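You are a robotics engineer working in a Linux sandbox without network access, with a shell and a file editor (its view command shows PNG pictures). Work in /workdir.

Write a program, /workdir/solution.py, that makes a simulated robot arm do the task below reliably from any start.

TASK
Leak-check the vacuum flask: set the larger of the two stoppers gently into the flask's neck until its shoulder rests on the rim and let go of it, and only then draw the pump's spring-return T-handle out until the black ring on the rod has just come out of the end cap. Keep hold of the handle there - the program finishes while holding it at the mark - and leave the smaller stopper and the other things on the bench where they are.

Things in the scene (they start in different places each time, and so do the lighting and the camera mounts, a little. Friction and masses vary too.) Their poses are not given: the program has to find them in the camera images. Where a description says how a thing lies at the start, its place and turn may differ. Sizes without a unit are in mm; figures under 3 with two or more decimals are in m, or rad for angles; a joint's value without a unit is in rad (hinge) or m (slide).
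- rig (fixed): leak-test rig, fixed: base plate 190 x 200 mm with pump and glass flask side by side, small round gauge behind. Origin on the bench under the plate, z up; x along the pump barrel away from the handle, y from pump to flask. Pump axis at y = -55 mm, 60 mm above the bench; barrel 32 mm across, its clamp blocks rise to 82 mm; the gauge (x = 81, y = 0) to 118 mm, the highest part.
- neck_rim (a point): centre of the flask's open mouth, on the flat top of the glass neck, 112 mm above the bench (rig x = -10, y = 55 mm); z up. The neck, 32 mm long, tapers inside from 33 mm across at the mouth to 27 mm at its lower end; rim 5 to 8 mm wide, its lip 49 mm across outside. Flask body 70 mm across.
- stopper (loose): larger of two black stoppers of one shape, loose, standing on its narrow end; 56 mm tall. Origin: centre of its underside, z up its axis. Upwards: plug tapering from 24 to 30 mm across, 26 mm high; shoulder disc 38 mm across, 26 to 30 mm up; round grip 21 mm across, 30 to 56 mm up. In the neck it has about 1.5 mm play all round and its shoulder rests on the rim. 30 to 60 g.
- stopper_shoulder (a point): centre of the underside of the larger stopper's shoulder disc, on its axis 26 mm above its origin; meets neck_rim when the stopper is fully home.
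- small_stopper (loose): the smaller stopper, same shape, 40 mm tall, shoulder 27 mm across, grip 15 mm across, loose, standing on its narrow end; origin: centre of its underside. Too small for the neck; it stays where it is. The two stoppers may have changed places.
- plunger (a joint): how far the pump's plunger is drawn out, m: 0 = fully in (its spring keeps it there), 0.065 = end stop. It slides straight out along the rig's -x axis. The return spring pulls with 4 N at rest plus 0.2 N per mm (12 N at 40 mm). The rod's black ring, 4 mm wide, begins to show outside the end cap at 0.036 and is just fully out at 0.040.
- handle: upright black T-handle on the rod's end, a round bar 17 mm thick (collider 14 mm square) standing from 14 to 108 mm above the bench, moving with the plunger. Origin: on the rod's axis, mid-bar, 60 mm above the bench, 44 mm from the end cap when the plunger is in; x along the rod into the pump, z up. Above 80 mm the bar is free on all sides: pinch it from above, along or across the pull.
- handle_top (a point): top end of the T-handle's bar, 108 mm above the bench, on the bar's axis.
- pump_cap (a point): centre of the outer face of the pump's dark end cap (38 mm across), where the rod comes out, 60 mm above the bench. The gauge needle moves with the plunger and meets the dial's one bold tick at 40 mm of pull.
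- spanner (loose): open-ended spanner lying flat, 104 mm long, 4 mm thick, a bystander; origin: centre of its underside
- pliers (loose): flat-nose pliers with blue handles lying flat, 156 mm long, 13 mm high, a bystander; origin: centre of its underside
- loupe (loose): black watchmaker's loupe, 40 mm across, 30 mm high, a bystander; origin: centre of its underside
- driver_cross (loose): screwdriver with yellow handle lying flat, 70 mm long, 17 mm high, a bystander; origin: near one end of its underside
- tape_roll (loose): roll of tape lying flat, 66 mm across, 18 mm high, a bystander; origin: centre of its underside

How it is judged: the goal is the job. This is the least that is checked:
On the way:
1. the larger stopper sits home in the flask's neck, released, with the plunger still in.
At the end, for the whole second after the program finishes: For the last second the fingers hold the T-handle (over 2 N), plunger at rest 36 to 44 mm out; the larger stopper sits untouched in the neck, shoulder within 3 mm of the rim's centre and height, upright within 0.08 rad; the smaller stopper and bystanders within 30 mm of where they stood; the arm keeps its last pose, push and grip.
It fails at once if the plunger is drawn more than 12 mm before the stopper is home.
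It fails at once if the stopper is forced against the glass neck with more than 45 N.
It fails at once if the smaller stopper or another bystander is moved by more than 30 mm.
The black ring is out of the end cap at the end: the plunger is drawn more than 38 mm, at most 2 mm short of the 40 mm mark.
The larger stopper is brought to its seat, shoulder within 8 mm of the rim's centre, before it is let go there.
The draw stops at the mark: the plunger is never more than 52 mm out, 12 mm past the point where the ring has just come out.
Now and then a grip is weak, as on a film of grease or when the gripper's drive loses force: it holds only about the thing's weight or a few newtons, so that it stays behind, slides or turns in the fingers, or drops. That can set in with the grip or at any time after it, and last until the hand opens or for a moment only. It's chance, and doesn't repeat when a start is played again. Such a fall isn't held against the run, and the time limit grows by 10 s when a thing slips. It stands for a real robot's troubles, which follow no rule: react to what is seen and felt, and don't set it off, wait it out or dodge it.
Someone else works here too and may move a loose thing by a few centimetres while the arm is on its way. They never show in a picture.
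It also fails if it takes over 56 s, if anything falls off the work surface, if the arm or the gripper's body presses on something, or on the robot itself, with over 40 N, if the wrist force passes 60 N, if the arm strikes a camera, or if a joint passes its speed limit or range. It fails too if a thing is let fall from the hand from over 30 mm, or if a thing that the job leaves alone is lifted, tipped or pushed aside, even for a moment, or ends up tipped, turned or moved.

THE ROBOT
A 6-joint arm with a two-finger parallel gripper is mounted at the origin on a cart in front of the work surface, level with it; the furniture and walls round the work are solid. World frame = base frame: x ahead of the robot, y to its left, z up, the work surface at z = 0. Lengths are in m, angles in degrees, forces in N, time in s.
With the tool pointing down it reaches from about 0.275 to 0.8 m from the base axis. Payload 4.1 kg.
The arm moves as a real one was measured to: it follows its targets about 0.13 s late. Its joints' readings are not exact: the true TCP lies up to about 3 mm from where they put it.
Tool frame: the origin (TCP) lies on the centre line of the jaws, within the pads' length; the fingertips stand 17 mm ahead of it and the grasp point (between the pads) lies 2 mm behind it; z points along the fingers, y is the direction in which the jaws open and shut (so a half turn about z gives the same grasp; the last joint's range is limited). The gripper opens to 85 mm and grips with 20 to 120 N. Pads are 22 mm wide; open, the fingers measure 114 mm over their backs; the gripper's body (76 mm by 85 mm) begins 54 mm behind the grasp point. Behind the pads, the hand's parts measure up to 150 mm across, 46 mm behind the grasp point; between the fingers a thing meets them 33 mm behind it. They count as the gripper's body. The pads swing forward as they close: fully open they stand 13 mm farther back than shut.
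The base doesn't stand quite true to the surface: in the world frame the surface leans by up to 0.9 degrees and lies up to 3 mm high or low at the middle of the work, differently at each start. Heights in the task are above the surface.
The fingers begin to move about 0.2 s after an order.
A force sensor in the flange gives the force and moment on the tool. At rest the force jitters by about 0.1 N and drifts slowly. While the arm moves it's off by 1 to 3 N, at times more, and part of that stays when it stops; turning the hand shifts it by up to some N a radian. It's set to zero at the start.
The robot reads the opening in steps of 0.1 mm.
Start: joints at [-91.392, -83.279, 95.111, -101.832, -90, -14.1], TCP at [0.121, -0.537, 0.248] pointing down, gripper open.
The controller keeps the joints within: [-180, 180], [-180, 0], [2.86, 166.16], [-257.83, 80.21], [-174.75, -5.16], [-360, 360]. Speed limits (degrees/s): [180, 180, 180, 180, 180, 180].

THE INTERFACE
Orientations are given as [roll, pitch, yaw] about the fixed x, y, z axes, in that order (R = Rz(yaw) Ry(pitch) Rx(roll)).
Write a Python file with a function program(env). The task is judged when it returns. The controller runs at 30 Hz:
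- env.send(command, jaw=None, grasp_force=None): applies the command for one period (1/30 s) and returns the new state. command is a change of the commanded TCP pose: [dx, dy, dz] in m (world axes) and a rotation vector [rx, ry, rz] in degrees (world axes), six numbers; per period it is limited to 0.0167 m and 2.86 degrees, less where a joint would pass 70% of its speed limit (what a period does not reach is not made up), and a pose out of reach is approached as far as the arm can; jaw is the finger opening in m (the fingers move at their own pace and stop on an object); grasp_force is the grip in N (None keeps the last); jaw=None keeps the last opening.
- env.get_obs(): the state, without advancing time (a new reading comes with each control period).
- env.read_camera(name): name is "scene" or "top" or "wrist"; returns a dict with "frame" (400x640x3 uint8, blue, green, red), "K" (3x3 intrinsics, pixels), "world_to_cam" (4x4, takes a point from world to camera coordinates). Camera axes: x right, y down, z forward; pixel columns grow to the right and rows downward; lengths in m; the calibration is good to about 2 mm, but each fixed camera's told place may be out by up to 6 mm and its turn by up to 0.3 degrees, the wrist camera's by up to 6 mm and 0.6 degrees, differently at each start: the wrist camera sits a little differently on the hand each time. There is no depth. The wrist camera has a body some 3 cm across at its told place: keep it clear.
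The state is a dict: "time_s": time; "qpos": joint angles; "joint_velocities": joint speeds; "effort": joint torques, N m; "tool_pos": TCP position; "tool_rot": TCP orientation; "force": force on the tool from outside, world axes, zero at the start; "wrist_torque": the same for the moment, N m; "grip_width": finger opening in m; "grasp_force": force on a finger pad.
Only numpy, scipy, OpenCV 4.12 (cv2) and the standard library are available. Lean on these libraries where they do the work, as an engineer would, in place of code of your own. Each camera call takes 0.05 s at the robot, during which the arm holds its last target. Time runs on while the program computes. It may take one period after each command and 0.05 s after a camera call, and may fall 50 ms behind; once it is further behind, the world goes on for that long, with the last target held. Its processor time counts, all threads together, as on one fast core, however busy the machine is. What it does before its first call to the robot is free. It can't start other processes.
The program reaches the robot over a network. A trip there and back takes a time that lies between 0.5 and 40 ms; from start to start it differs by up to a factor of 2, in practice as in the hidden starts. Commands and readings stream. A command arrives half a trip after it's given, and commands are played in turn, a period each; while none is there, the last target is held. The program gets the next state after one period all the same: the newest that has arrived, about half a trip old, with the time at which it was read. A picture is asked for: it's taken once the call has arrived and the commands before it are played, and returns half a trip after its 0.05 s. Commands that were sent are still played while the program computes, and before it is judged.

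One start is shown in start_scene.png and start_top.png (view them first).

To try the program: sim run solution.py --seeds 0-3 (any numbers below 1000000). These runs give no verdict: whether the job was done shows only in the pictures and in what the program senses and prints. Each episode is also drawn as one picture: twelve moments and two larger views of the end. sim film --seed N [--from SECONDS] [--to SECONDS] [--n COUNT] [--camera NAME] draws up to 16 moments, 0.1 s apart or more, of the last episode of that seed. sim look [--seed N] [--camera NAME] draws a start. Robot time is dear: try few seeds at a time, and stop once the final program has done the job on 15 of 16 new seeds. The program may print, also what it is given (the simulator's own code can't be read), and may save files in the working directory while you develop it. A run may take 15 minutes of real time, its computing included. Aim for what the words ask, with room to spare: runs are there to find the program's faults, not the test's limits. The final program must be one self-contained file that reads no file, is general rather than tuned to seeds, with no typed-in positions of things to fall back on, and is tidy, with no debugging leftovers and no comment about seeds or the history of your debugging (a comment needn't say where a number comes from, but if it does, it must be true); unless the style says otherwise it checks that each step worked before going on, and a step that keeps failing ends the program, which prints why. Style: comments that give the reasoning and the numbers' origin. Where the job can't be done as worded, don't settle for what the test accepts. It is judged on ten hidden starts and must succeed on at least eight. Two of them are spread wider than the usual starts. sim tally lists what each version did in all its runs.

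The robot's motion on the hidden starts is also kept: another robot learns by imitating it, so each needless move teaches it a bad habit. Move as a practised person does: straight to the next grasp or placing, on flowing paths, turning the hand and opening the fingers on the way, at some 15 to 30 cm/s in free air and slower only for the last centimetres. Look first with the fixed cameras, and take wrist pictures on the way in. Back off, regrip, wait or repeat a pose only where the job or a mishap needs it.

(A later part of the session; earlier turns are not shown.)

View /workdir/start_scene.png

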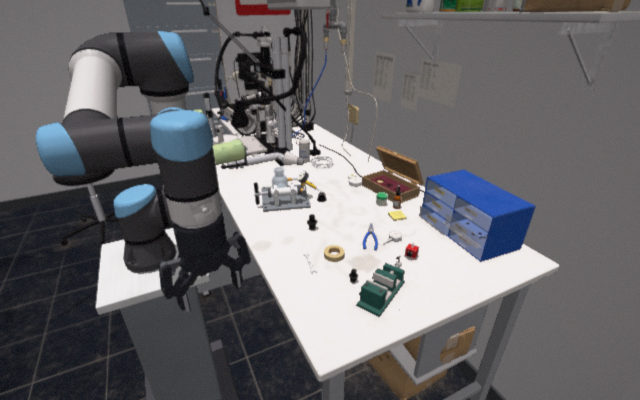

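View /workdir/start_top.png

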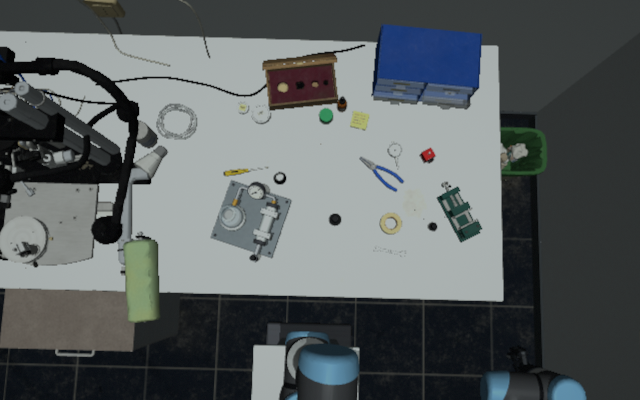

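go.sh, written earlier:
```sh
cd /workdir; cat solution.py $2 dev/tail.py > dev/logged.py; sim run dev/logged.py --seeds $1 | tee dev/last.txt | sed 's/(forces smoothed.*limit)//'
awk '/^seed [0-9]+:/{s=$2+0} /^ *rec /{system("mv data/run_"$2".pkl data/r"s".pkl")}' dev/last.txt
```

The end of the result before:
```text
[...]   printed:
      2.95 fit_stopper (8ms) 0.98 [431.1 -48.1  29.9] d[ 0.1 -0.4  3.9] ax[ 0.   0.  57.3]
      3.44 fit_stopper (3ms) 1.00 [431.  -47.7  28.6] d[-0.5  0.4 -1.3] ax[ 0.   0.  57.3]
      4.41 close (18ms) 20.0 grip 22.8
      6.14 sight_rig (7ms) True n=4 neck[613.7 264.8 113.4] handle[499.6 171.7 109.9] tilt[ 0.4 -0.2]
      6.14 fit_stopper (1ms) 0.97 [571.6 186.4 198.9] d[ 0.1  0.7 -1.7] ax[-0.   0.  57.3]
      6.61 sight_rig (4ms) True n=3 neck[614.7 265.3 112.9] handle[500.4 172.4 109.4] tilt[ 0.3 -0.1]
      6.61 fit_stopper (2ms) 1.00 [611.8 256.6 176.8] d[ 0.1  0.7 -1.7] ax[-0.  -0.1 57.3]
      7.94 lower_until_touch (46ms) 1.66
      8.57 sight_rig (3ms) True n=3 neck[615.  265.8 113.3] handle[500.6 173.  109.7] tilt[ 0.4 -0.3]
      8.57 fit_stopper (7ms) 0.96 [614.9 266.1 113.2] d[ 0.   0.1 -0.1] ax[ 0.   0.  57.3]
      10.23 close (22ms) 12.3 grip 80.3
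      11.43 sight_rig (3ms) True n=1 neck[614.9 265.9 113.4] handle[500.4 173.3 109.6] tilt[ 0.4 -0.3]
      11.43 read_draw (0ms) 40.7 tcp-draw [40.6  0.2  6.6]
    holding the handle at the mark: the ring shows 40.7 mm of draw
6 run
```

```bash
cd /workdir; python3 dev/tr.py 10 4.1 4.7 2; echo; python3 dev/tr.py 10 7.2 8.3 2; echo; python3 dev/tr.py 8 7.5 8.5 2; echo;  python3 dev/tr.py 11 3.1 3.65 2; echo; python3 dev/tr.py 12 7.2 7.6 2;python3 dev/tr.py 12 9.3 9.9 1; python3 dev/tr.py 12 10 11 4
cat > dev/t6.py <<'E'
from rp import *
ims=[];z=[]
for seed in map(int,sys.argv[1:]):
    C,S,look=load(seed)
    idx=[i for i,c in enumerate(C) if .018<c[3]['grip_width']<.022];idx=[idx[0],idx[1],idx[-1]+1,len(C)-1]
    ok=[S.sight_rig(look(i),2 if i<len(C)-1 else 1) and len(S.sightings[-1][1]) for i in idx];print(seed,ok,np.degrees((S.x*S.SPREAD)[8]),apply(S.rig,NECK)*1e3)
    for i in idx[:2]+idx[3:]:
        v=look(i);im=v.frame.copy();im[v.fingers>0,1]+=40;out=[]
        for m in apply(S.rig,MARKS):
            c,step=v.project(m),.7*MM*v.scale(m)
            p,s=peaks(dark_spots(patch(v.log,c,step,20),2.2/.7)[14:27,14:27],0,1)
            out.append('%.2f(%4.1f,%4.1f)'%(s[0],*(p[0]-6)*step) if len(s) and v.shows(c) else ' '*15)
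            cv2.circle(im,tuple(c.astype(int)),14,(0,0,255))
        print('   ',*out,v.grey.max());ims.append(cv2.convertScaleAbs(im,alpha=1.6))
cv2.imwrite('pics/a.png',np.vstack([np.hstack(ims[i:i+3]) for i in range(0,min(len(ims),9),3)]))
E
python3 dev/t6.py 9 11 12
```

View /workdir/pics/a.png

```text
4.12 [537.8 -50.7  54.4] [ 0.3  0.6 -0.5] 31.8 0.0
4.19 [537.8 -50.7  54.2] [ 0.3  0.6 -0. ] 21.8 0.1
4.26 [537.9 -50.7  54.3] [-0.8  0.9  2.9] 20.0 21.4
4.33 [537.9 -50.7  54.3] [-0.9  1.1  2.6] 20.0 21.4
4.39 [537.9 -50.7  54.3] [-0.1  0.8  1.5] 20.0 21.3
4.46 [537.8 -50.6  54.8] [-0.1 -0.4 -1.2] 20.0 21.1
4.53 [537.6 -50.6  58. ] [-1.1  0.8 -1.6] 20.0 21.1
4.59 [537.6 -50.5  65.3] [ 0.6 -2.1 -2.9] 20.0 21.1
4.66 [537.8 -50.4  76.9] [-0.4 -0.5 -1.8] 20.0 21.1

7.22 [621.  150.2 142.3] [ 0.6  0.1 -0.2] 20.0 21.1
7.29 [621.1 150.2 141.4] [-0.4 -0.2  0.4] 20.0 21.1
7.36 [621.1 150.2 140.7] [-0.3  0.3  3. ] 20.0 21.4
7.42 [621.2 150.2 140.2] [-1.1  0.5  3.3] 20.0 21.8
7.49 [621.2 150.2 139.5] [-0.8  0.9  3.7] 20.0 22.3
7.56 [621.2 150.2 138.9] [-1.6  0.2  2.8] 20.0 22.8
7.62 [621.2 150.2 138.3] [-1.4  0.7  2.7] 20.0 23.1
7.69 [621.2 150.2 137.6] [-0.6  0.2  2.6] 20.0 23.4
7.76 [621.2 150.2 137. ] [-0.7  0.4  2.8] 20.0 23.8
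7.83 [621.2 150.2 136.3] [-0.8  0.8  2.7] 20.0 24.1
7.89 [621.2 150.2 135.7] [-1.2  0.5  2.2] 20.0 24.4
7.96 [621.2 150.2 135.2] [-4.5  0.4 10.5] 20.0 28.9
8.03 [621.3 150.3 135. ] [-7.4 -0.  16.3] 20.0 32.4
8.09 [621.2 150.3 135.2] [-4.   1.2  7.7] 20.0 29.4
8.16 [621.2 150.3 135.4] [-2.9  1.4  4.5] 20.0 27.4
8.22 [621.2 150.3 135.4] [-2.1  1.4  3.3] 20.0 26.9
8.29 [621.2 150.2 135.3] [-0.3  1.   0.8] 28.4 0.0

7.50 [628.9 177.8 140.8] [0.4 1.2 1.3] 20.4 10.7
7.57 [628.9 177.8 139.2] [0.  1.4 0.4] 20.4 10.7
7.63 [628.9 177.8 138. ] [ 0.2  1.2 -0.3] 20.4 10.7
7.70 [628.9 177.8 137.2] [-0.1  0.9  0.1] 20.4 10.7
7.77 [629.  177.8 136.5] [0.4 1.3 1.6] 20.4 10.9
7.83 [629.  177.8 135.9] [-0.4  0.5  2. ] 20.4 10.7
7.90 [629.  177.8 135.3] [0.  0.3 0.9] 20.4 10.7
7.97 [629.  177.8 134.6] [-0.   0.2  1.7] 20.4 10.7
8.03 [629.  177.8 134. ] [-0.4  0.4  1.6] 20.4 10.7
8.10 [629.  177.8 133.4] [-1.   0.1  2.2] 20.4 10.7
8.17 [629.  177.8 132.7] [-0.5 -0.1  2. ] 20.4 10.7
8.23 [629.1 177.8 132.3] [-3.3 -0.3  9.1] 20.6 12.3
8.30 [629.1 177.8 132.1] [-5.9 -0.7 14.1] 20.7 12.4
8.37 [629.1 177.9 132.3] [-3.3 -0.   5.9] 20.7 7.8
8.43 [629.1 177.9 132.4] [-1.1  0.3  3.2] 20.7 5.9
8.50 [629.1 177.9 132.4] [-1.   0.5  2.4] 20.7 5.5

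3.11 [ 334.6 -313.2   47. ] [-0.5  0.1  0.5] 21.8 0.0
3.17 [ 334.6 -313.3   47.1] [-1.9  1.4  4.3] 20.1 21.1
3.24 [ 334.6 -313.3   47.1] [-1.7  1.3  4.4] 20.1 21.1
3.31 [ 334.6 -313.3   47. ] [-0.6  0.4  1.8] 20.1 20.9
3.38 [ 334.5 -313.1   47.6] [-0.9  0.9 -0.9] 20.7 7.0
3.44 [ 334.5 -313.    50.9] [ 0.8 -0.1 -1.1] 20.6 4.0
3.51 [ 334.5 -312.9   58.2] [-1.9 -1.9  0.7] 20.6 2.8
3.58 [ 334.7 -312.6   69.8] [-1.5 -1.5 -0.9] 18.8 0.0
3.64 [ 335.2 -311.9   85.4] [-0.4  1.6  0.3] 8.1 0.0

7.22 [545.1 143.2 139.8] [-1.3  0.6  0.4] 20.0 21.8
7.29 [545.2 143.2 139.3] [-5.4  0.6  8.1] 20.0 22.5
7.36 [545.2 143.2 139. ] [-10.3  -0.5  16.7] 20.0 23.2
7.42 [545.2 143.2 139.2] [-5.4 -0.2  9.2] 20.0 22.4
7.49 [545.2 143.2 139.4] [-3.6  0.   4.3] 20.0 22.1
7.56 [545.2 143.2 139.4] [-2.6  0.2  3. ] 20.0 22.0
9.32 [426.   56.  103.3] [-0.6  0.3  0.5] 37.6 0.0
9.35 [426.   56.  102.5] [-1.1  0.8 -0.1] 32.9 0.0
9.38 [426.   56.  101.8] [-0.8  0.6 -0.4] 28.0 0.0
9.42 [426.   56.  101.3] [-1.3  0.4 -0. ] 22.9 0.0
9.45 [426.   56.  101.1] [-0.9  0.1 -0.3] 17.9 0.0
9.48 [425.4  56.1 100.8] [-43.1   7.3  45.3] 13.3 33.0
9.52 [425.2  56.2 101. ] [-29.4   3.7  32.6] 12.4 79.4
9.55 [425.2  56.2 101.1] [-27.6   3.1  30.2] 12.4 79.1
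9.58 [425.2  56.2 101.1] [-27.6   3.3  30.2] 12.4 78.9
9.62 [425.2  56.2 101.1] [-27.3   3.1  30.2] 12.4 78.9
9.65 [425.2  56.2 101.1] [-27.8   3.5  30.1] 12.4 78.8
9.68 [425.2  56.2 101.1] [-27.6   3.3  29.9] 12.4 78.8
9.72 [425.2  56.2 101.1] [-26.8   3.   29.6] 12.4 78.8
9.75 [425.1  56.2 101.1] [-24.6   3.   27.7] 12.4 78.6
9.78 [425.   56.3 101.1] [-19.4   2.   22.9] 12.3 78.1
9.82 [424.8  56.3 101.1] [-11.4   1.4  15.7] 12.3 78.0
9.85 [424.5  56.4 101.2] [ 0.7 -0.2  5.2] 12.3 78.0
9.88 [423.9  56.5 101.2] [ 4.2 -0.9  0.6] 12.3 78.0
10.02 [417.9  57.8 101.1] [6.  0.9 1.4] 12.3 78.1
10.15 [409.4  59.7 101. ] [ 8.   2.3 -0.7] 12.3 78.0
10.28 [400.6  61.6 100.9] [10.5  2.6 -3.8] 12.3 78.0
10.42 [392.8  63.3 100.7] [11.5  3.  -2.6] 12.3 78.0
10.55 [388.5  64.3 100.7] [12.4  2.9 -1.9] 12.3 78.1
10.68 [387.4  64.5 100.7] [12.8  3.2 -1.5] 12.3 78.1
9 [3, 3, 3, False] 0.5904312151635432 [596.27 194.4  109.82]
    0.11( 0.0, 0.6) 0.14(-0.4,-0.6) 0.07( 0.0, 1.3) 0.11( 1.4, 0.1) 0.17( 0.3, 0.6) 152.0
                    0.13(-0.2,-0.4) 0.10( 0.2,-0.6)                 0.15( 0.1,-0.1) 142.0
    0.14( 2.9, 0.1)                                                                 134.0
11 [False, 3, 3, False] -0.2472990044885043 [577.9  265.18 108.52]
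    0.16( 0.3, 2.9) 0.09( 2.2,-0.1) 0.07( 1.6, 3.3) 0.14( 3.3, 1.8) 0.12( 2.3, 2.8) 146.0
                    0.22(-0.3, 0.0) 0.16( 1.1,-0.0)                 0.17( 2.1, 0.9) 136.0
    0.29( 4.6, 0.5)                                                                 135.0
12 [4, 3, 3, False] -0.024084382293373424 [545.63 143.08 112.51]
    0.29( 0.3, 0.1) 0.27( 0.1,-0.3) 0.25( 0.6, 1.0) 0.24( 0.7, 0.1) 0.25( 1.2, 0.4) 156.0
                    0.30(-0.6,-0.3) 0.28(-0.3, 0.2)                 0.22(-0.6,-0.3) 144.0
    0.30( 4.6, 3.0)                                                                 170.0
```

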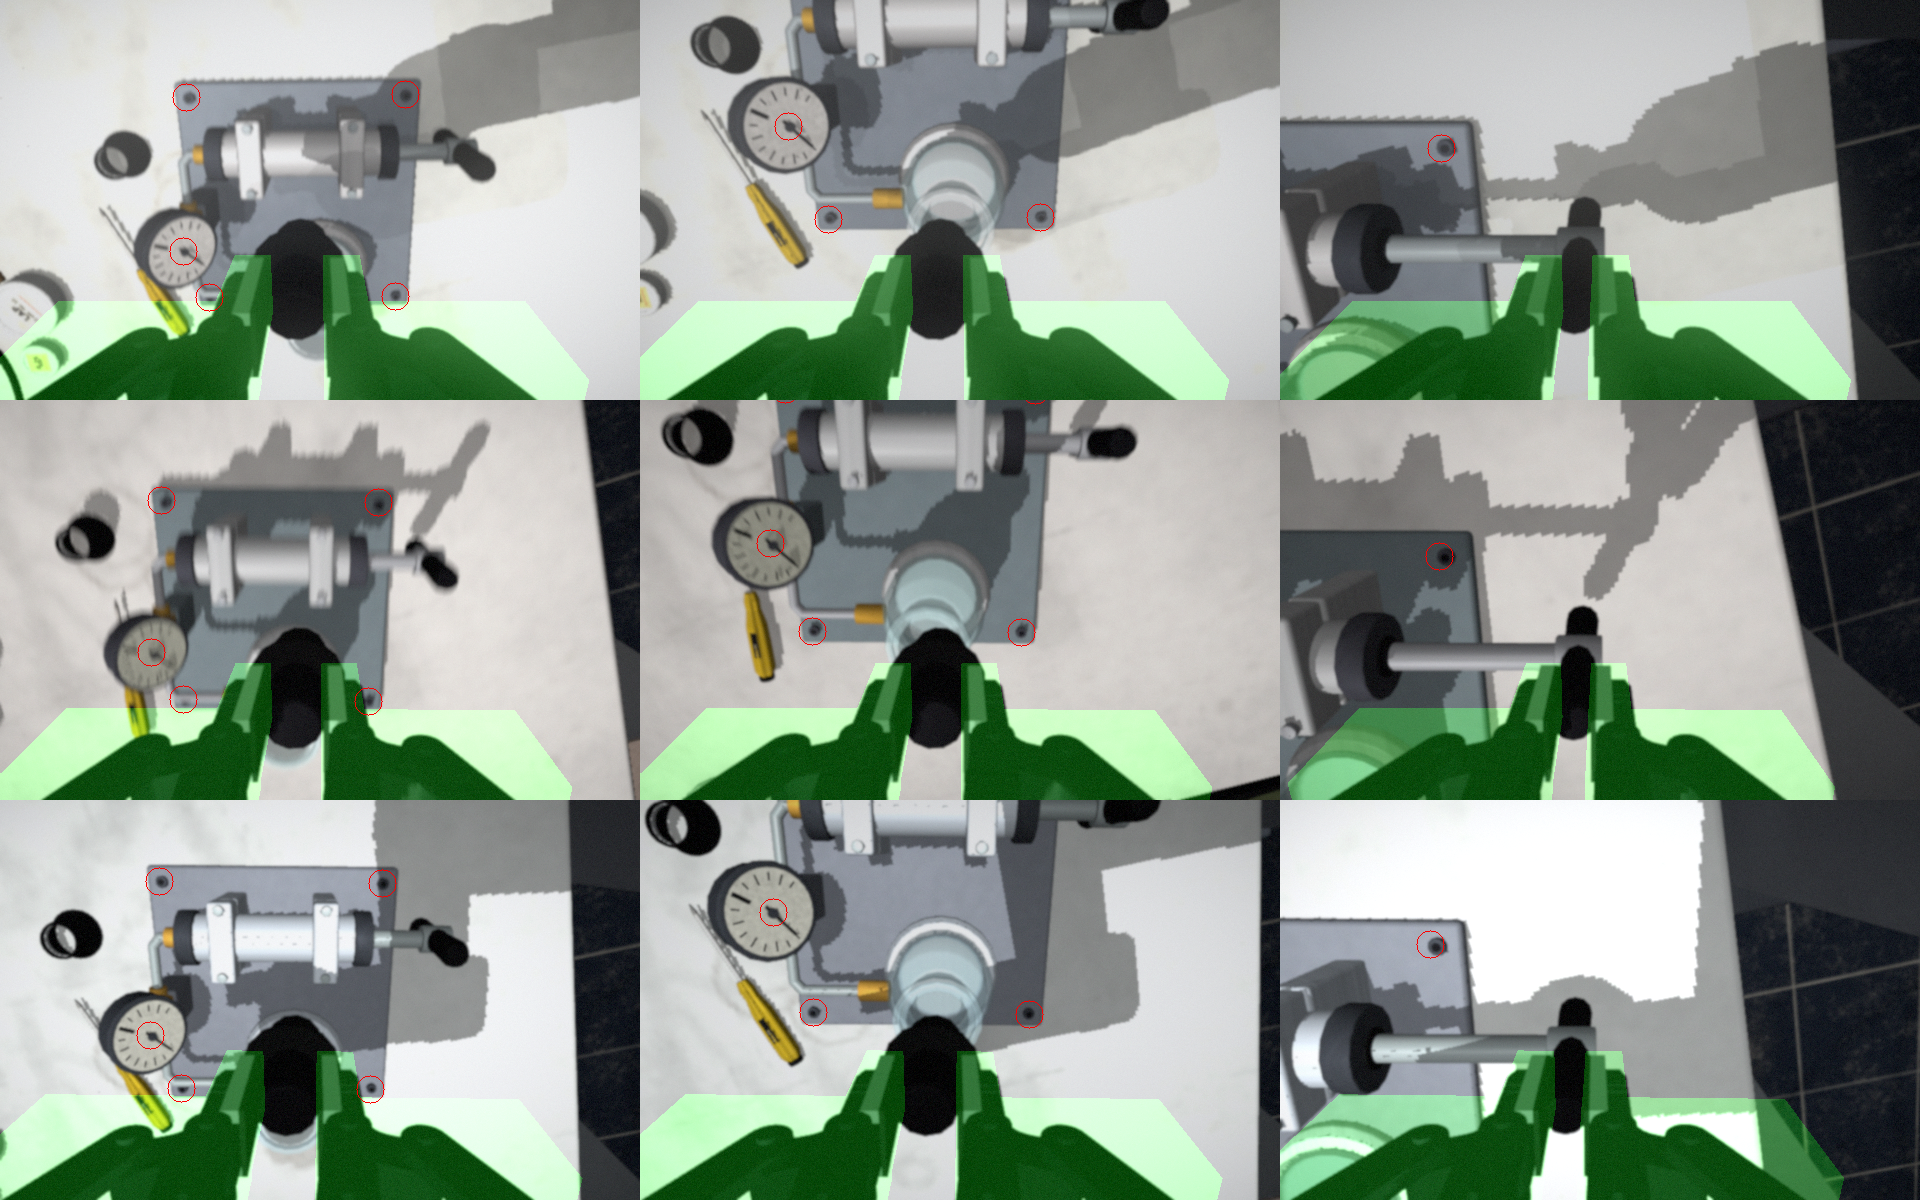

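```bash
cd /workdir; PYTHONPATH=dev python3 - <<'E'
from ed import *
between("    def solve(self):","    def sight_rig",'''    def solve(self):
        points, edges, normals = self.pads
        sightings = self.sightings[::-1][:4]

        def frames(scaled):
            x = scaled[:12] * self.SPREAD
            return rigid(x[:3], x[3:6]), self.first_rig @ rigid(x[6:9], x[9:])

        def misfit(scaled):
            mount, rig = frames(scaled)
            errors = [((self.pad_view.project(points, mount @ self.hand_to_cam) - edges) * normals).sum(1)]
            # The arm's own error was seen to change by 2 mm between poses.  Older views may
            # therefore shift, and the rig is placed as the arm must reckon it from the newest.
            drifts = np.r_[np.zeros(3), scaled[12:] * MM].reshape(-1, 3)
            errors += [(view.project(marks + drift, mount @ view.told @ rig) - pixels).ravel()
                       for (view, marks, pixels), drift in zip(sightings, drifts)]
            return np.r_[np.arcsinh(np.concatenate(errors) / 0.5), scaled]

        start = np.r_[self.x, np.zeros(3 * len(sightings[1:]))]
        self.x = least_squares(misfit, start, method="lm", xtol=1e-3, ftol=1e-3).x[:12]
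        self.mount, self.rig = frames(self.x)

''')
rep("return np.r_[np.arcsinh(np.concatenate(errors) / 0.5), scaled]","return np.concatenate([np.arcsinh(2 * pad_errors), *(2 * e for e in errors), scaled])")
rep("errors = [((self.pad_view.project(points, mount @ self.hand_to_cam) - edges) * normals).sum(1)]","pad_errors = ((self.pad_view.project(points, mount @ self.hand_to_cam) - edges) * normals).sum(1)")
rep("            errors += [(view","            errors = [(view");rep("                       for (view, marks","                      for (view, marks")
rep("""        # 1 mm out, so that any error draws the plunger a little rather than jam it on its stop.
        grasp = self.handle_pose(MM)
""","""        grasp = self.handle_pose(HANDLE_LEAD)
""")
rep("arm.move(self.handle_pose(MM), speed=0.07)","arm.move(self.drawn_pose(HANDLE_LEAD), speed=0.07)")
rep("\nPAD_HALF =","""# The jaws close this far out from the bar, so that whatever the arm's error they begin
# the draw rather than jam the plunger against its stop.
HANDLE_LEAD = 4 * MM

PAD_HALF =""")
rep("HANDLE_SQUEEZE = 80 ","HANDLE_SQUEEZE = 50 ")
rep('''        self.close_on("handle", BAR_WIDTH, HANDLE_SQUEEZE)
''','''        self.close_on("handle", BAR_WIDTH, HANDLE_SQUEEZE)
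        self.survey.sight_rig(self.survey.look(), needed=1)  # only the screw beside the cap is in view
''')
rep("needed=1)  # only the screw beside the cap is in view\n            draw","needed=1)\n            draw")
rep("goal = self.handle_pose(DRAW + MM)","goal = self.drawn_pose(DRAW + MM)")
rep("    def grip_handle(",'''    def drawn_pose(self, draw):
        """The present pose slid along the rod, so that the grip puts no side load on it."""
        rod = self.survey.rig[:3, 0]
        return shifted(self.arm.target, rod * (rod @ (self.handle_pose(draw) - self.arm.target)[:3]))

    def grip_handle(''')
between("        tilts = 0.15","    def find_stopper_again",'''        def accept(guesses, turns):
            found = []
            for likeness, guess in sorted((match_stopper(view, g, 15 * MM) for g in guesses),
                                          key=lambda match: -match[0])[:4]:
                if likeness > 0.7:
                    agreement, stopper = fit_stopper(view, guess, 8 * MM * np.eye(3), turns(guess))
                    # The smaller stopper has the same shape, but would seem far below the bench.
                    if agreement > 0.65 and abs(stopper.shoulder[2] - guess.shoulder[2]) < 18 * MM:
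                        found.append((agreement, stopper))
            if found:
                self.stopper = max(found, key=lambda f: f[0])[1]
            return bool(found)

        if accept([Stopper(self.on_rig(NECK), UP)], lambda _: 0.15 * np.eye(3)[:2]):
            return True
        return any(accept([standing(place, self.floor_at(place))], lambda _: ())
                   or accept(lying(place, self.floor_at(place)), rolling_turns)
                   for place in self.new_dark_things(view, 8))

''')
between("        \"\"\"Dark things other than","    def search",'''        """Dark things that weren't there at the start, nearest to the stopper's last place first."""
        places = [place for place in dark_things(view, count)
                  if np.all(np.linalg.norm(self.others - place, axis=1) > 20 * MM)]
        return sorted(places, key=lambda place: np.linalg.norm(place - self.stopper.shoulder[:2]))

''')
rep("            hints.sort(key=lambda place: np.linalg.norm(place - last[:2]))\n","")
rep("        last = self.stopper.shoulder\n","");rep("search_from(last, 0.24)","search_from(self.stopper.shoulder, 0.24)")
rep("path = arm.path(lift, lift, crest, crest, planned, end_speed=0.05)","path = self.lift_off(arm.path(lift, lift, crest, crest, planned, end_speed=0.05))")
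rep("    def carry_to_neck(",'''    def lift_off(self, path):
        """Start along the path and return the rest of it.

        If the pads' force fades while the stopper is still all but on the bench, a fresh
        grip there and then is quicker and safer than waiting for it to slip.
        """
        arm, grasp = self.arm, self.arm.target
        for _ in range(TRIES):
            for done, pose in enumerate(path, 1):
                arm.follow([pose], self.watch_stopper)
                if arm.position[2] > grasp[2] + 5 * MM or done == len(path):
                    return path[done:]
                if arm.state["grasp_force"] < 0.4 * STOPPER_SQUEEZE:
                    break
            print(f"{arm.state['time_s']:.1f} s: the grip on the stopper is weak")
            arm.halt()
            arm.settle()
            arm.release(GRIP_WIDTH + 8 * MM)
            arm.move(grasp)
            self.close_on("stopper", GRIP_WIDTH, STOPPER_SQUEEZE)
        raise GiveUp("the gripper won't hold the stopper")

    def carry_to_neck(''')
E
python3 dev/t6.py 9 11 12 | grep '^[0-9]'
cat > dev/t7.py <<'E'
from rp import *
ims=[]
for seed in map(int,sys.argv[1:]):
    C,S,look=load(seed)
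    idx=[i for i,c in enumerate(C) if c[2]=='wrist' and .018<c[3]['grip_width']<.022][-2:];idx+=list(range(idx[-1]+1,len(C)))
    ok=[S.sight_rig(look(i),2 if C[i][3]['grip_width']>.016 else 1) for i in idx]
    v=look(len(C)-1);S.sight_rig(v,1)
    t=np.radians(np.linspace(90,140,9));P=np.c_[0*t-.051,-.055+.019*np.cos(t),.06+.019*np.sin(t)]
    px=v.project(apply(S.rig,P));pm=v.project(apply(S.rig,P+[MM,0,0]))-px;e,c=find_edges(v,px,unit(pm),6)
    d=S.read_draw(v);print(seed,all(ok),'draw %.1f'%(d*1e3),'cap rear %.1f'%np.median(((e-px)*pm).sum(1)/(pm**2).sum(1)))
    g=lambda f:(255*(f/np.percentile(f,99)).clip(0,1)**.55).astype('u1')
    im=g(patch(v.grey,v.project(apply(S.rig,CAP)),.3,110))
    w=look(idx[2]);im=np.hstack([g(patch(w.grey,w.project(apply(S.rig,NECK)),.8,110)),im])
    ims.append(cv2.putText(im,'%d: %.1f'%(seed,d*1e3),(5,20),0,.6,255,2))
ims+=[0*im]*(-len(ims)%4)
cv2.imwrite('pics/a.png',np.vstack([np.hstack(ims[i:i+4]) for i in range(0,len(ims),4)]))
E
python3 dev/t7.py 2 3 4 5 6 7 8 9 10 11 12 13
```

View /workdir/pics/a.png

```text
9 [3, 3, 3, 1] 0.6385959351607783 [595.28 195.17 109.23]
11 [4, 3, 3, 1] -0.2156668386766893 [576.43 266.48 107.21]
12 [4, 3, 3, 1] 0.026070922135068036 [543.98 144.9  112.15]
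2 True draw 38.2 cap rear -0.5
3 True draw 40.5 cap rear 0.4
4 True draw 40.5 cap rear 0.8
5 False draw 40.2 cap rear -1.0
6 True draw 42.5 cap rear 0.4
7 True draw 41.4 cap rear 0.1
8 True draw 41.3 cap rear -0.0
9 True draw 40.0 cap rear 0.5
10 True draw 40.0 cap rear -0.3
11 True draw 40.0 cap rear 0.8
12 True draw 38.3 cap rear 0.4
13 True draw 40.3 cap rear 1.0
```

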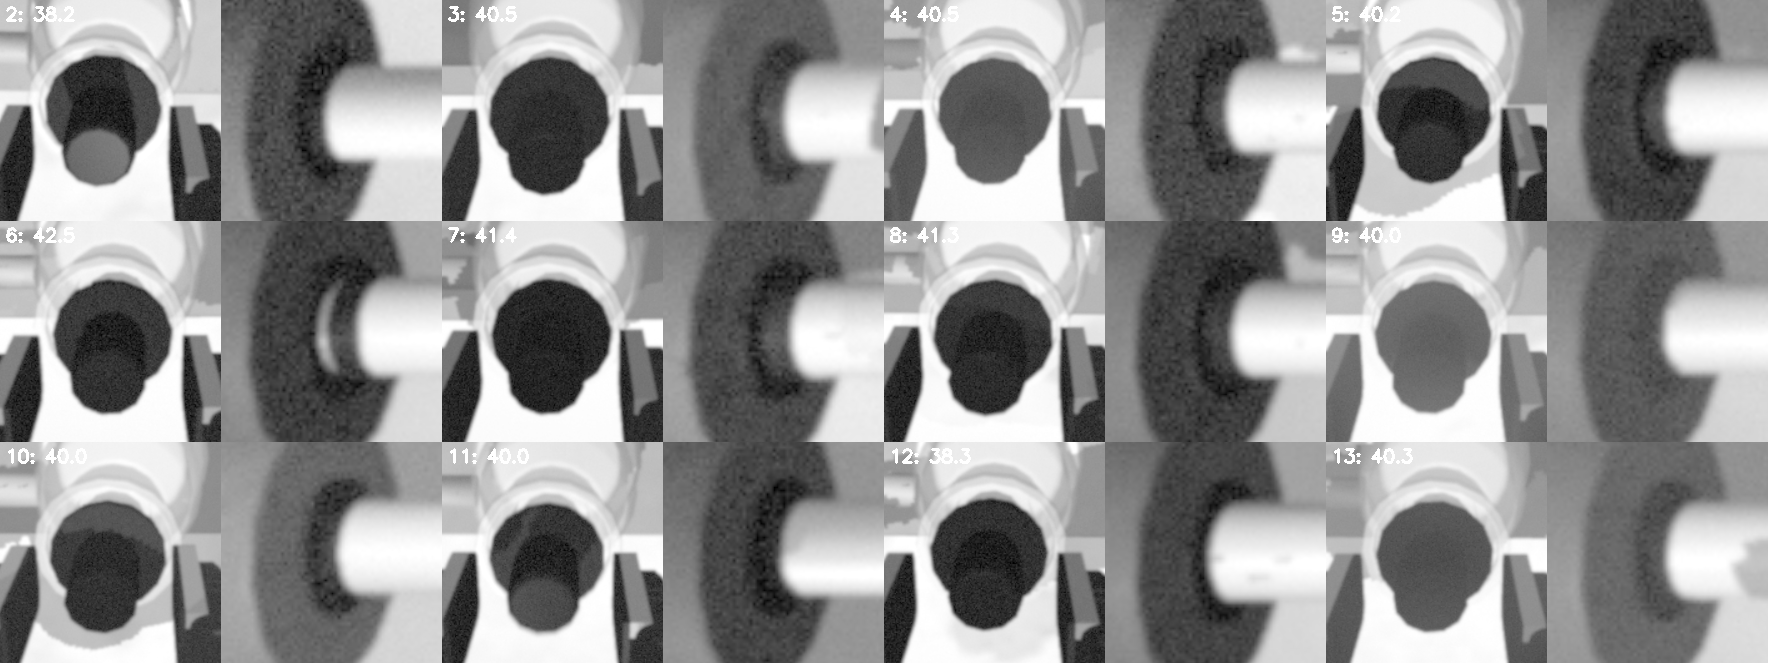

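```bash
cd /workdir; cat > dev/x_ring.py <<'E'

def _ring(self):
    arm=self.arm;S=self.survey
    for d in (3,2,1,0,-1,-2,20,36,38,40,41,42,43,44,45,46,47):
        arm.move(self.drawn_pose(d*MM),speed=.05);arm.settle()
        v=S.look();S.sight_rig(v,1)
        t=np.radians(np.linspace(90,140,9));P=np.c_[0*t-.051,-.055+.019*np.cos(t),.06+.019*np.sin(t)]
        px=v.project(apply(S.rig,P));pm=v.project(apply(S.rig,P+[MM,0,0]))-px;e,c=find_edges(v,px,unit(pm),6)
        xs=np.arange(-61,-78,-.5)*MM;t=np.radians(np.linspace(85,115,5))
        prof=sample(v.grey,v.project(apply(S.rig,np.array([[[x,-.055+.006*np.cos(a),.06+.006*np.sin(a)] for x in xs] for a in t])))).mean(0)
        r=S.read_draw(v)
        print('##',d,'tcp %.1f'%((HANDLE_TOP-apply(np.linalg.inv(S.rig),v.hand[:3,3]))[0]*1e3),'raw %.1f'%(-arm.position@S.first_rig[:3,0]*1e3),'F %.1f'%(arm.force(3)@S.rig[:3,0]),'read',r and round(r*1e3,2),'rear %.2f'%np.median(((e-px)*pm).sum(1)/(pm**2).sum(1)),prof.astype(int) if d>30 else '')
LeakCheck.draw_to_mark=_ring
E
bash dev/go.sh 6 dev/x_ring.py | grep '##\|peak\|s: \|Err'
```

```text
  peaks : {'wrist_N': 14.14, 'joint_speed': 0.25}
    TypeError: <lambda>() takes 3 positional arguments but 4 were given
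```

```bash
cd /workdir; sed -i "s/'sight_rig',lambda r,s,v:/'sight_rig',lambda r,s,v,*a:/" dev/tail.py; bash dev/go.sh 6 dev/x_ring.py | grep '##\|peak\|s: \|Err'
```

```text
seed 6: stopped at 12.67 s: the force at the wrist passed 60 N (12.67 s, 0.18 s of it while the program computed)
  peaks : {'wrist_N': 60.06, 'joint_speed': 0.25}
    ## 3 tcp 2.3 raw -428.2 F 3.9 read None rear -2.27 
    ## 2 tcp 1.3 raw -429.0 F 3.4 read None rear -2.24 
    ## 1 tcp 1.0 raw -430.0 F 3.8 read None rear -1.75 
    ## 0 tcp 0.5 raw -430.6 F -1.4 read None rear -1.76 
    ## -1 tcp 0.3 raw -431.0 F -19.3 read None rear -1.73 
    ## -2 tcp 0.0 raw -431.4 F -34.0 read None rear -1.67
```

```bash
cd /workdir; cat dev/last.txt | tail -30; python3 dev/tr.py 6 12.2 13 1
```

```bash
cd /workdir; sed -i 's/(3,2,1,0,-1,-2,20,/(4,20,/' dev/x_ring.py;  bash dev/go.sh 6 dev/x_ring.py | grep '##\|peak\|s: \|Err'; python3 dev/tr.py 6
```

```text
      5.85 sight_rig (6ms) True n=4 neck[554.2 240.1 114.9] handle[447.6 138.5 111.6] tilt[0.3 0.1]
      5.85 fit_stopper (6ms) 0.97 [539.7 149.7 198.9] d[ 0.   0.2 -0.2] ax[-0.  -0.4 57.3]
      6.28 sight_rig (7ms) True n=3 neck[554.9 240.4 114.8] handle[448.3 138.6 112. ] tilt[0.5 0.2]
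      6.28 fit_stopper (3ms) 1.00 [553.4 223.9 178. ] d[ 0.   0.3 -0.5] ax[-0.  -0.2 57.3]
      7.75 lower_until_touch (72ms) 0.02
      8.38 sight_rig (5ms) True n=3 neck[555.1 240.5 115.2] handle[448.5 138.8 112.4] tilt[0.5 0.1]
      8.38 fit_stopper (3ms) 0.95 [554.9 240.5 114.8] d[ 0.   0.1 -0.4] ax[ 0.   0.  57.3]
      10.01 close (22ms) 12.9 grip 54.4
      10.10 sight_rig (11ms) True n=1 neck[554.2 240.8 114.8] handle[447.6 139.2 112. ] tilt[0.5 0.1]
      10.46 sight_rig (11ms) True n=1 neck[554.2 240.5 114.8] handle[447.5 138.9 112.1] tilt[0.5 0.1]
      10.46 read_draw (0ms) None tcp-draw [ 2.3 -0.   6. ]
    ## 3 tcp 2.3 raw -428.2 F 3.9 read None rear -2.27 
      10.96 sight_rig (9ms) True n=1 neck[554.1 240.5 115. ] handle[447.4 138.9 112.2] tilt[0.5 0.1]
      10.96 read_draw (0ms) None tcp-draw [ 1.3 -0.   6.2]
    ## 2 tcp 1.3 raw -429.0 F 3.4 read None rear -2.24 
      11.46 sight_rig (13ms) True n=1 neck[557.4 238.9 112.1] handle[448.1 140.1 108.1] tilt[0. 0.]
      11.46 read_draw (0ms) None tcp-draw [1.  1.3 2. ]
    ## 1 tcp 1.0 raw -430.0 F 3.8 read None rear -1.75 
      11.85 sight_rig (7ms) True n=1 neck[557.6 239.  112. ] handle[448.3 140.2 108. ] tilt[0. 0.]
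      11.85 read_draw (2ms) None tcp-draw [0.5 1.4 2. ]
    ## 0 tcp 0.5 raw -430.6 F -1.4 read None rear -1.76 
      12.21 sight_rig (11ms) True n=1 neck[557.7 239.  112. ] handle[448.4 140.2 108. ] tilt[0. 0.]
      12.21 read_draw (1ms) None tcp-draw [0.3 1.4 2.1]
    ## -1 tcp 0.3 raw -431.0 F -19.3 read None rear -1.73 
      12.57 sight_rig (10ms) True n=1 neck[557.8 239.1 112. ] handle[448.6 140.2 108. ] tilt[0. 0.]
      12.57 read_draw (0ms) None tcp-draw [0.  1.4 2.2]
    ## -2 tcp 0.0 raw -431.4 F -34.0 read None rear -1.67 
    rec 4d42db
seed 6 drawn, picture: /workdir/pics/film_30_6.png
1 run
12.24 [448.1 138.8 105.9] [-27.2  -2.2  31.5] 12.9 57.9
12.28 [448.1 138.8 105.9] [-27.8  -2.   32. ] 12.9 58.0
12.31 [448.2 138.8 105.9] [-28.6  -2.3  32.8] 12.9 58.1
12.34 [448.2 138.8 105.9] [-29.2  -2.7  33.5] 12.9 58.2
12.38 [448.2 138.8 105.9] [-31.1  -2.2  34.6] 12.9 58.3
12.41 [448.3 138.8 105.9] [-32.8  -2.5  36.3] 12.9 58.5
12.44 [448.3 138.8 105.9] [-34.1  -2.7  37.8] 12.9 58.7
12.47 [448.3 138.8 105.8] [-36.5  -2.6  38.8] 12.9 58.9
12.60 [448.5 138.8 105.8] [-41.6  -2.9  43.8] 12.9 59.6
12.63 [448.5 138.8 105.8] [-42.   -3.2  44.3] 12.9 59.6
```

```text
  peaks : {'wrist_N': 28.93, 'joint_speed': 0.25}
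    4.0 s: the grip on the stopper is weak
    ## 4 tcp 2.9 raw -427.8 F 6.0 read None rear -2.35 
    ## 20 tcp 19.1 raw -411.5 F 9.2 read None rear 0.27 
    ## 36 tcp 35.5 raw -395.7 F 12.3 read None rear 0.88 [  7   9   7   8   7   9   7   4  11  41  73  91  95 100 105 109 110 110 110 110 110 110 110 111 110 111 111 110 111 111 111 111 111 111]
    ## 38 tcp 36.9 raw -394.5 F 12.7 read None rear 0.07 [  9   9   8   8   8   7   6   5  13  44  75  91  96 101 107 109 110 110 110 110 110 109 110 110 110 110 111 111 111 111 111 111 111 111]
    ## 40 tcp 39.0 raw -392.6 F 12.7 read 38.16 rear -2.33 [  8   9   9   9   8   7   5   4   4  12  36  67  86  98 106 109 110 110 110 110 110 110 110 111 111 111 111 111 111 111 111 112 111 112]
    ## 41 tcp 39.6 raw -392.2 F 12.9 read 38.81 rear -2.31 [  9  10   9   9   8   9   7   5   4   7  16  41  73  95 105 109 110 110 110 111 110 110 111 110 111 111 111 111 111 112 112 112 112 112]
    ## 42 tcp 40.6 raw -391.2 F 13.4 read 39.6 rear -2.27 [  8   9   8   9   7   7   5   3   4   7   9  11  22  52  87 106 111 111 111 110 111 111 111 111 111 111 111 111 111 111 111 112 112 112]
    ## 43 tcp 41.8 raw -390.0 F 13.8 read 40.76 rear -2.29 [  9   8   9   8   9   9   5   2   6   6   8  11  10  13  18  43  80 103 110 110 111 110 111 111 111 111 111 111 112 112 112 112 112 112]
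    ## 44 tcp 42.7 raw -389.0 F 14.0 read 41.74 rear -2.35 [  8   8   9   8   9   9   7   4   7  12  14  12  10  11  13  13  19  44  81 104 110 111 111 112 112 112 112 112 112 112 112 112 112 112]
    ## 45 tcp 43.7 raw -388.1 F 14.3 read 42.67 rear -2.29 [  9  10   9   9   9   7   6   6  20  51  76  70  43  20  13  14  14  14  21  47  83 104 110 111 112 112 112 112 112 113 113 112 113 113]
    ## 46 tcp 44.6 raw -387.1 F 14.0 read 43.58 rear -2.34 [ 10  10   9   9   8   7   4   4  19  52  80  91  87  69  40  18  14  13  14  15  24  54  89 108 112 112 112 113 112 113 112 112 112 113]
    ## 47 tcp 45.7 raw -386.1 F 14.2 read None rear -2.33 [ 10   9   9   9   9   9   6   5  18  47  76  91  96 101 104  86  53  23  14  14  14  13  21  48  83 104 111 112 113 113 113 113 113 113]
```

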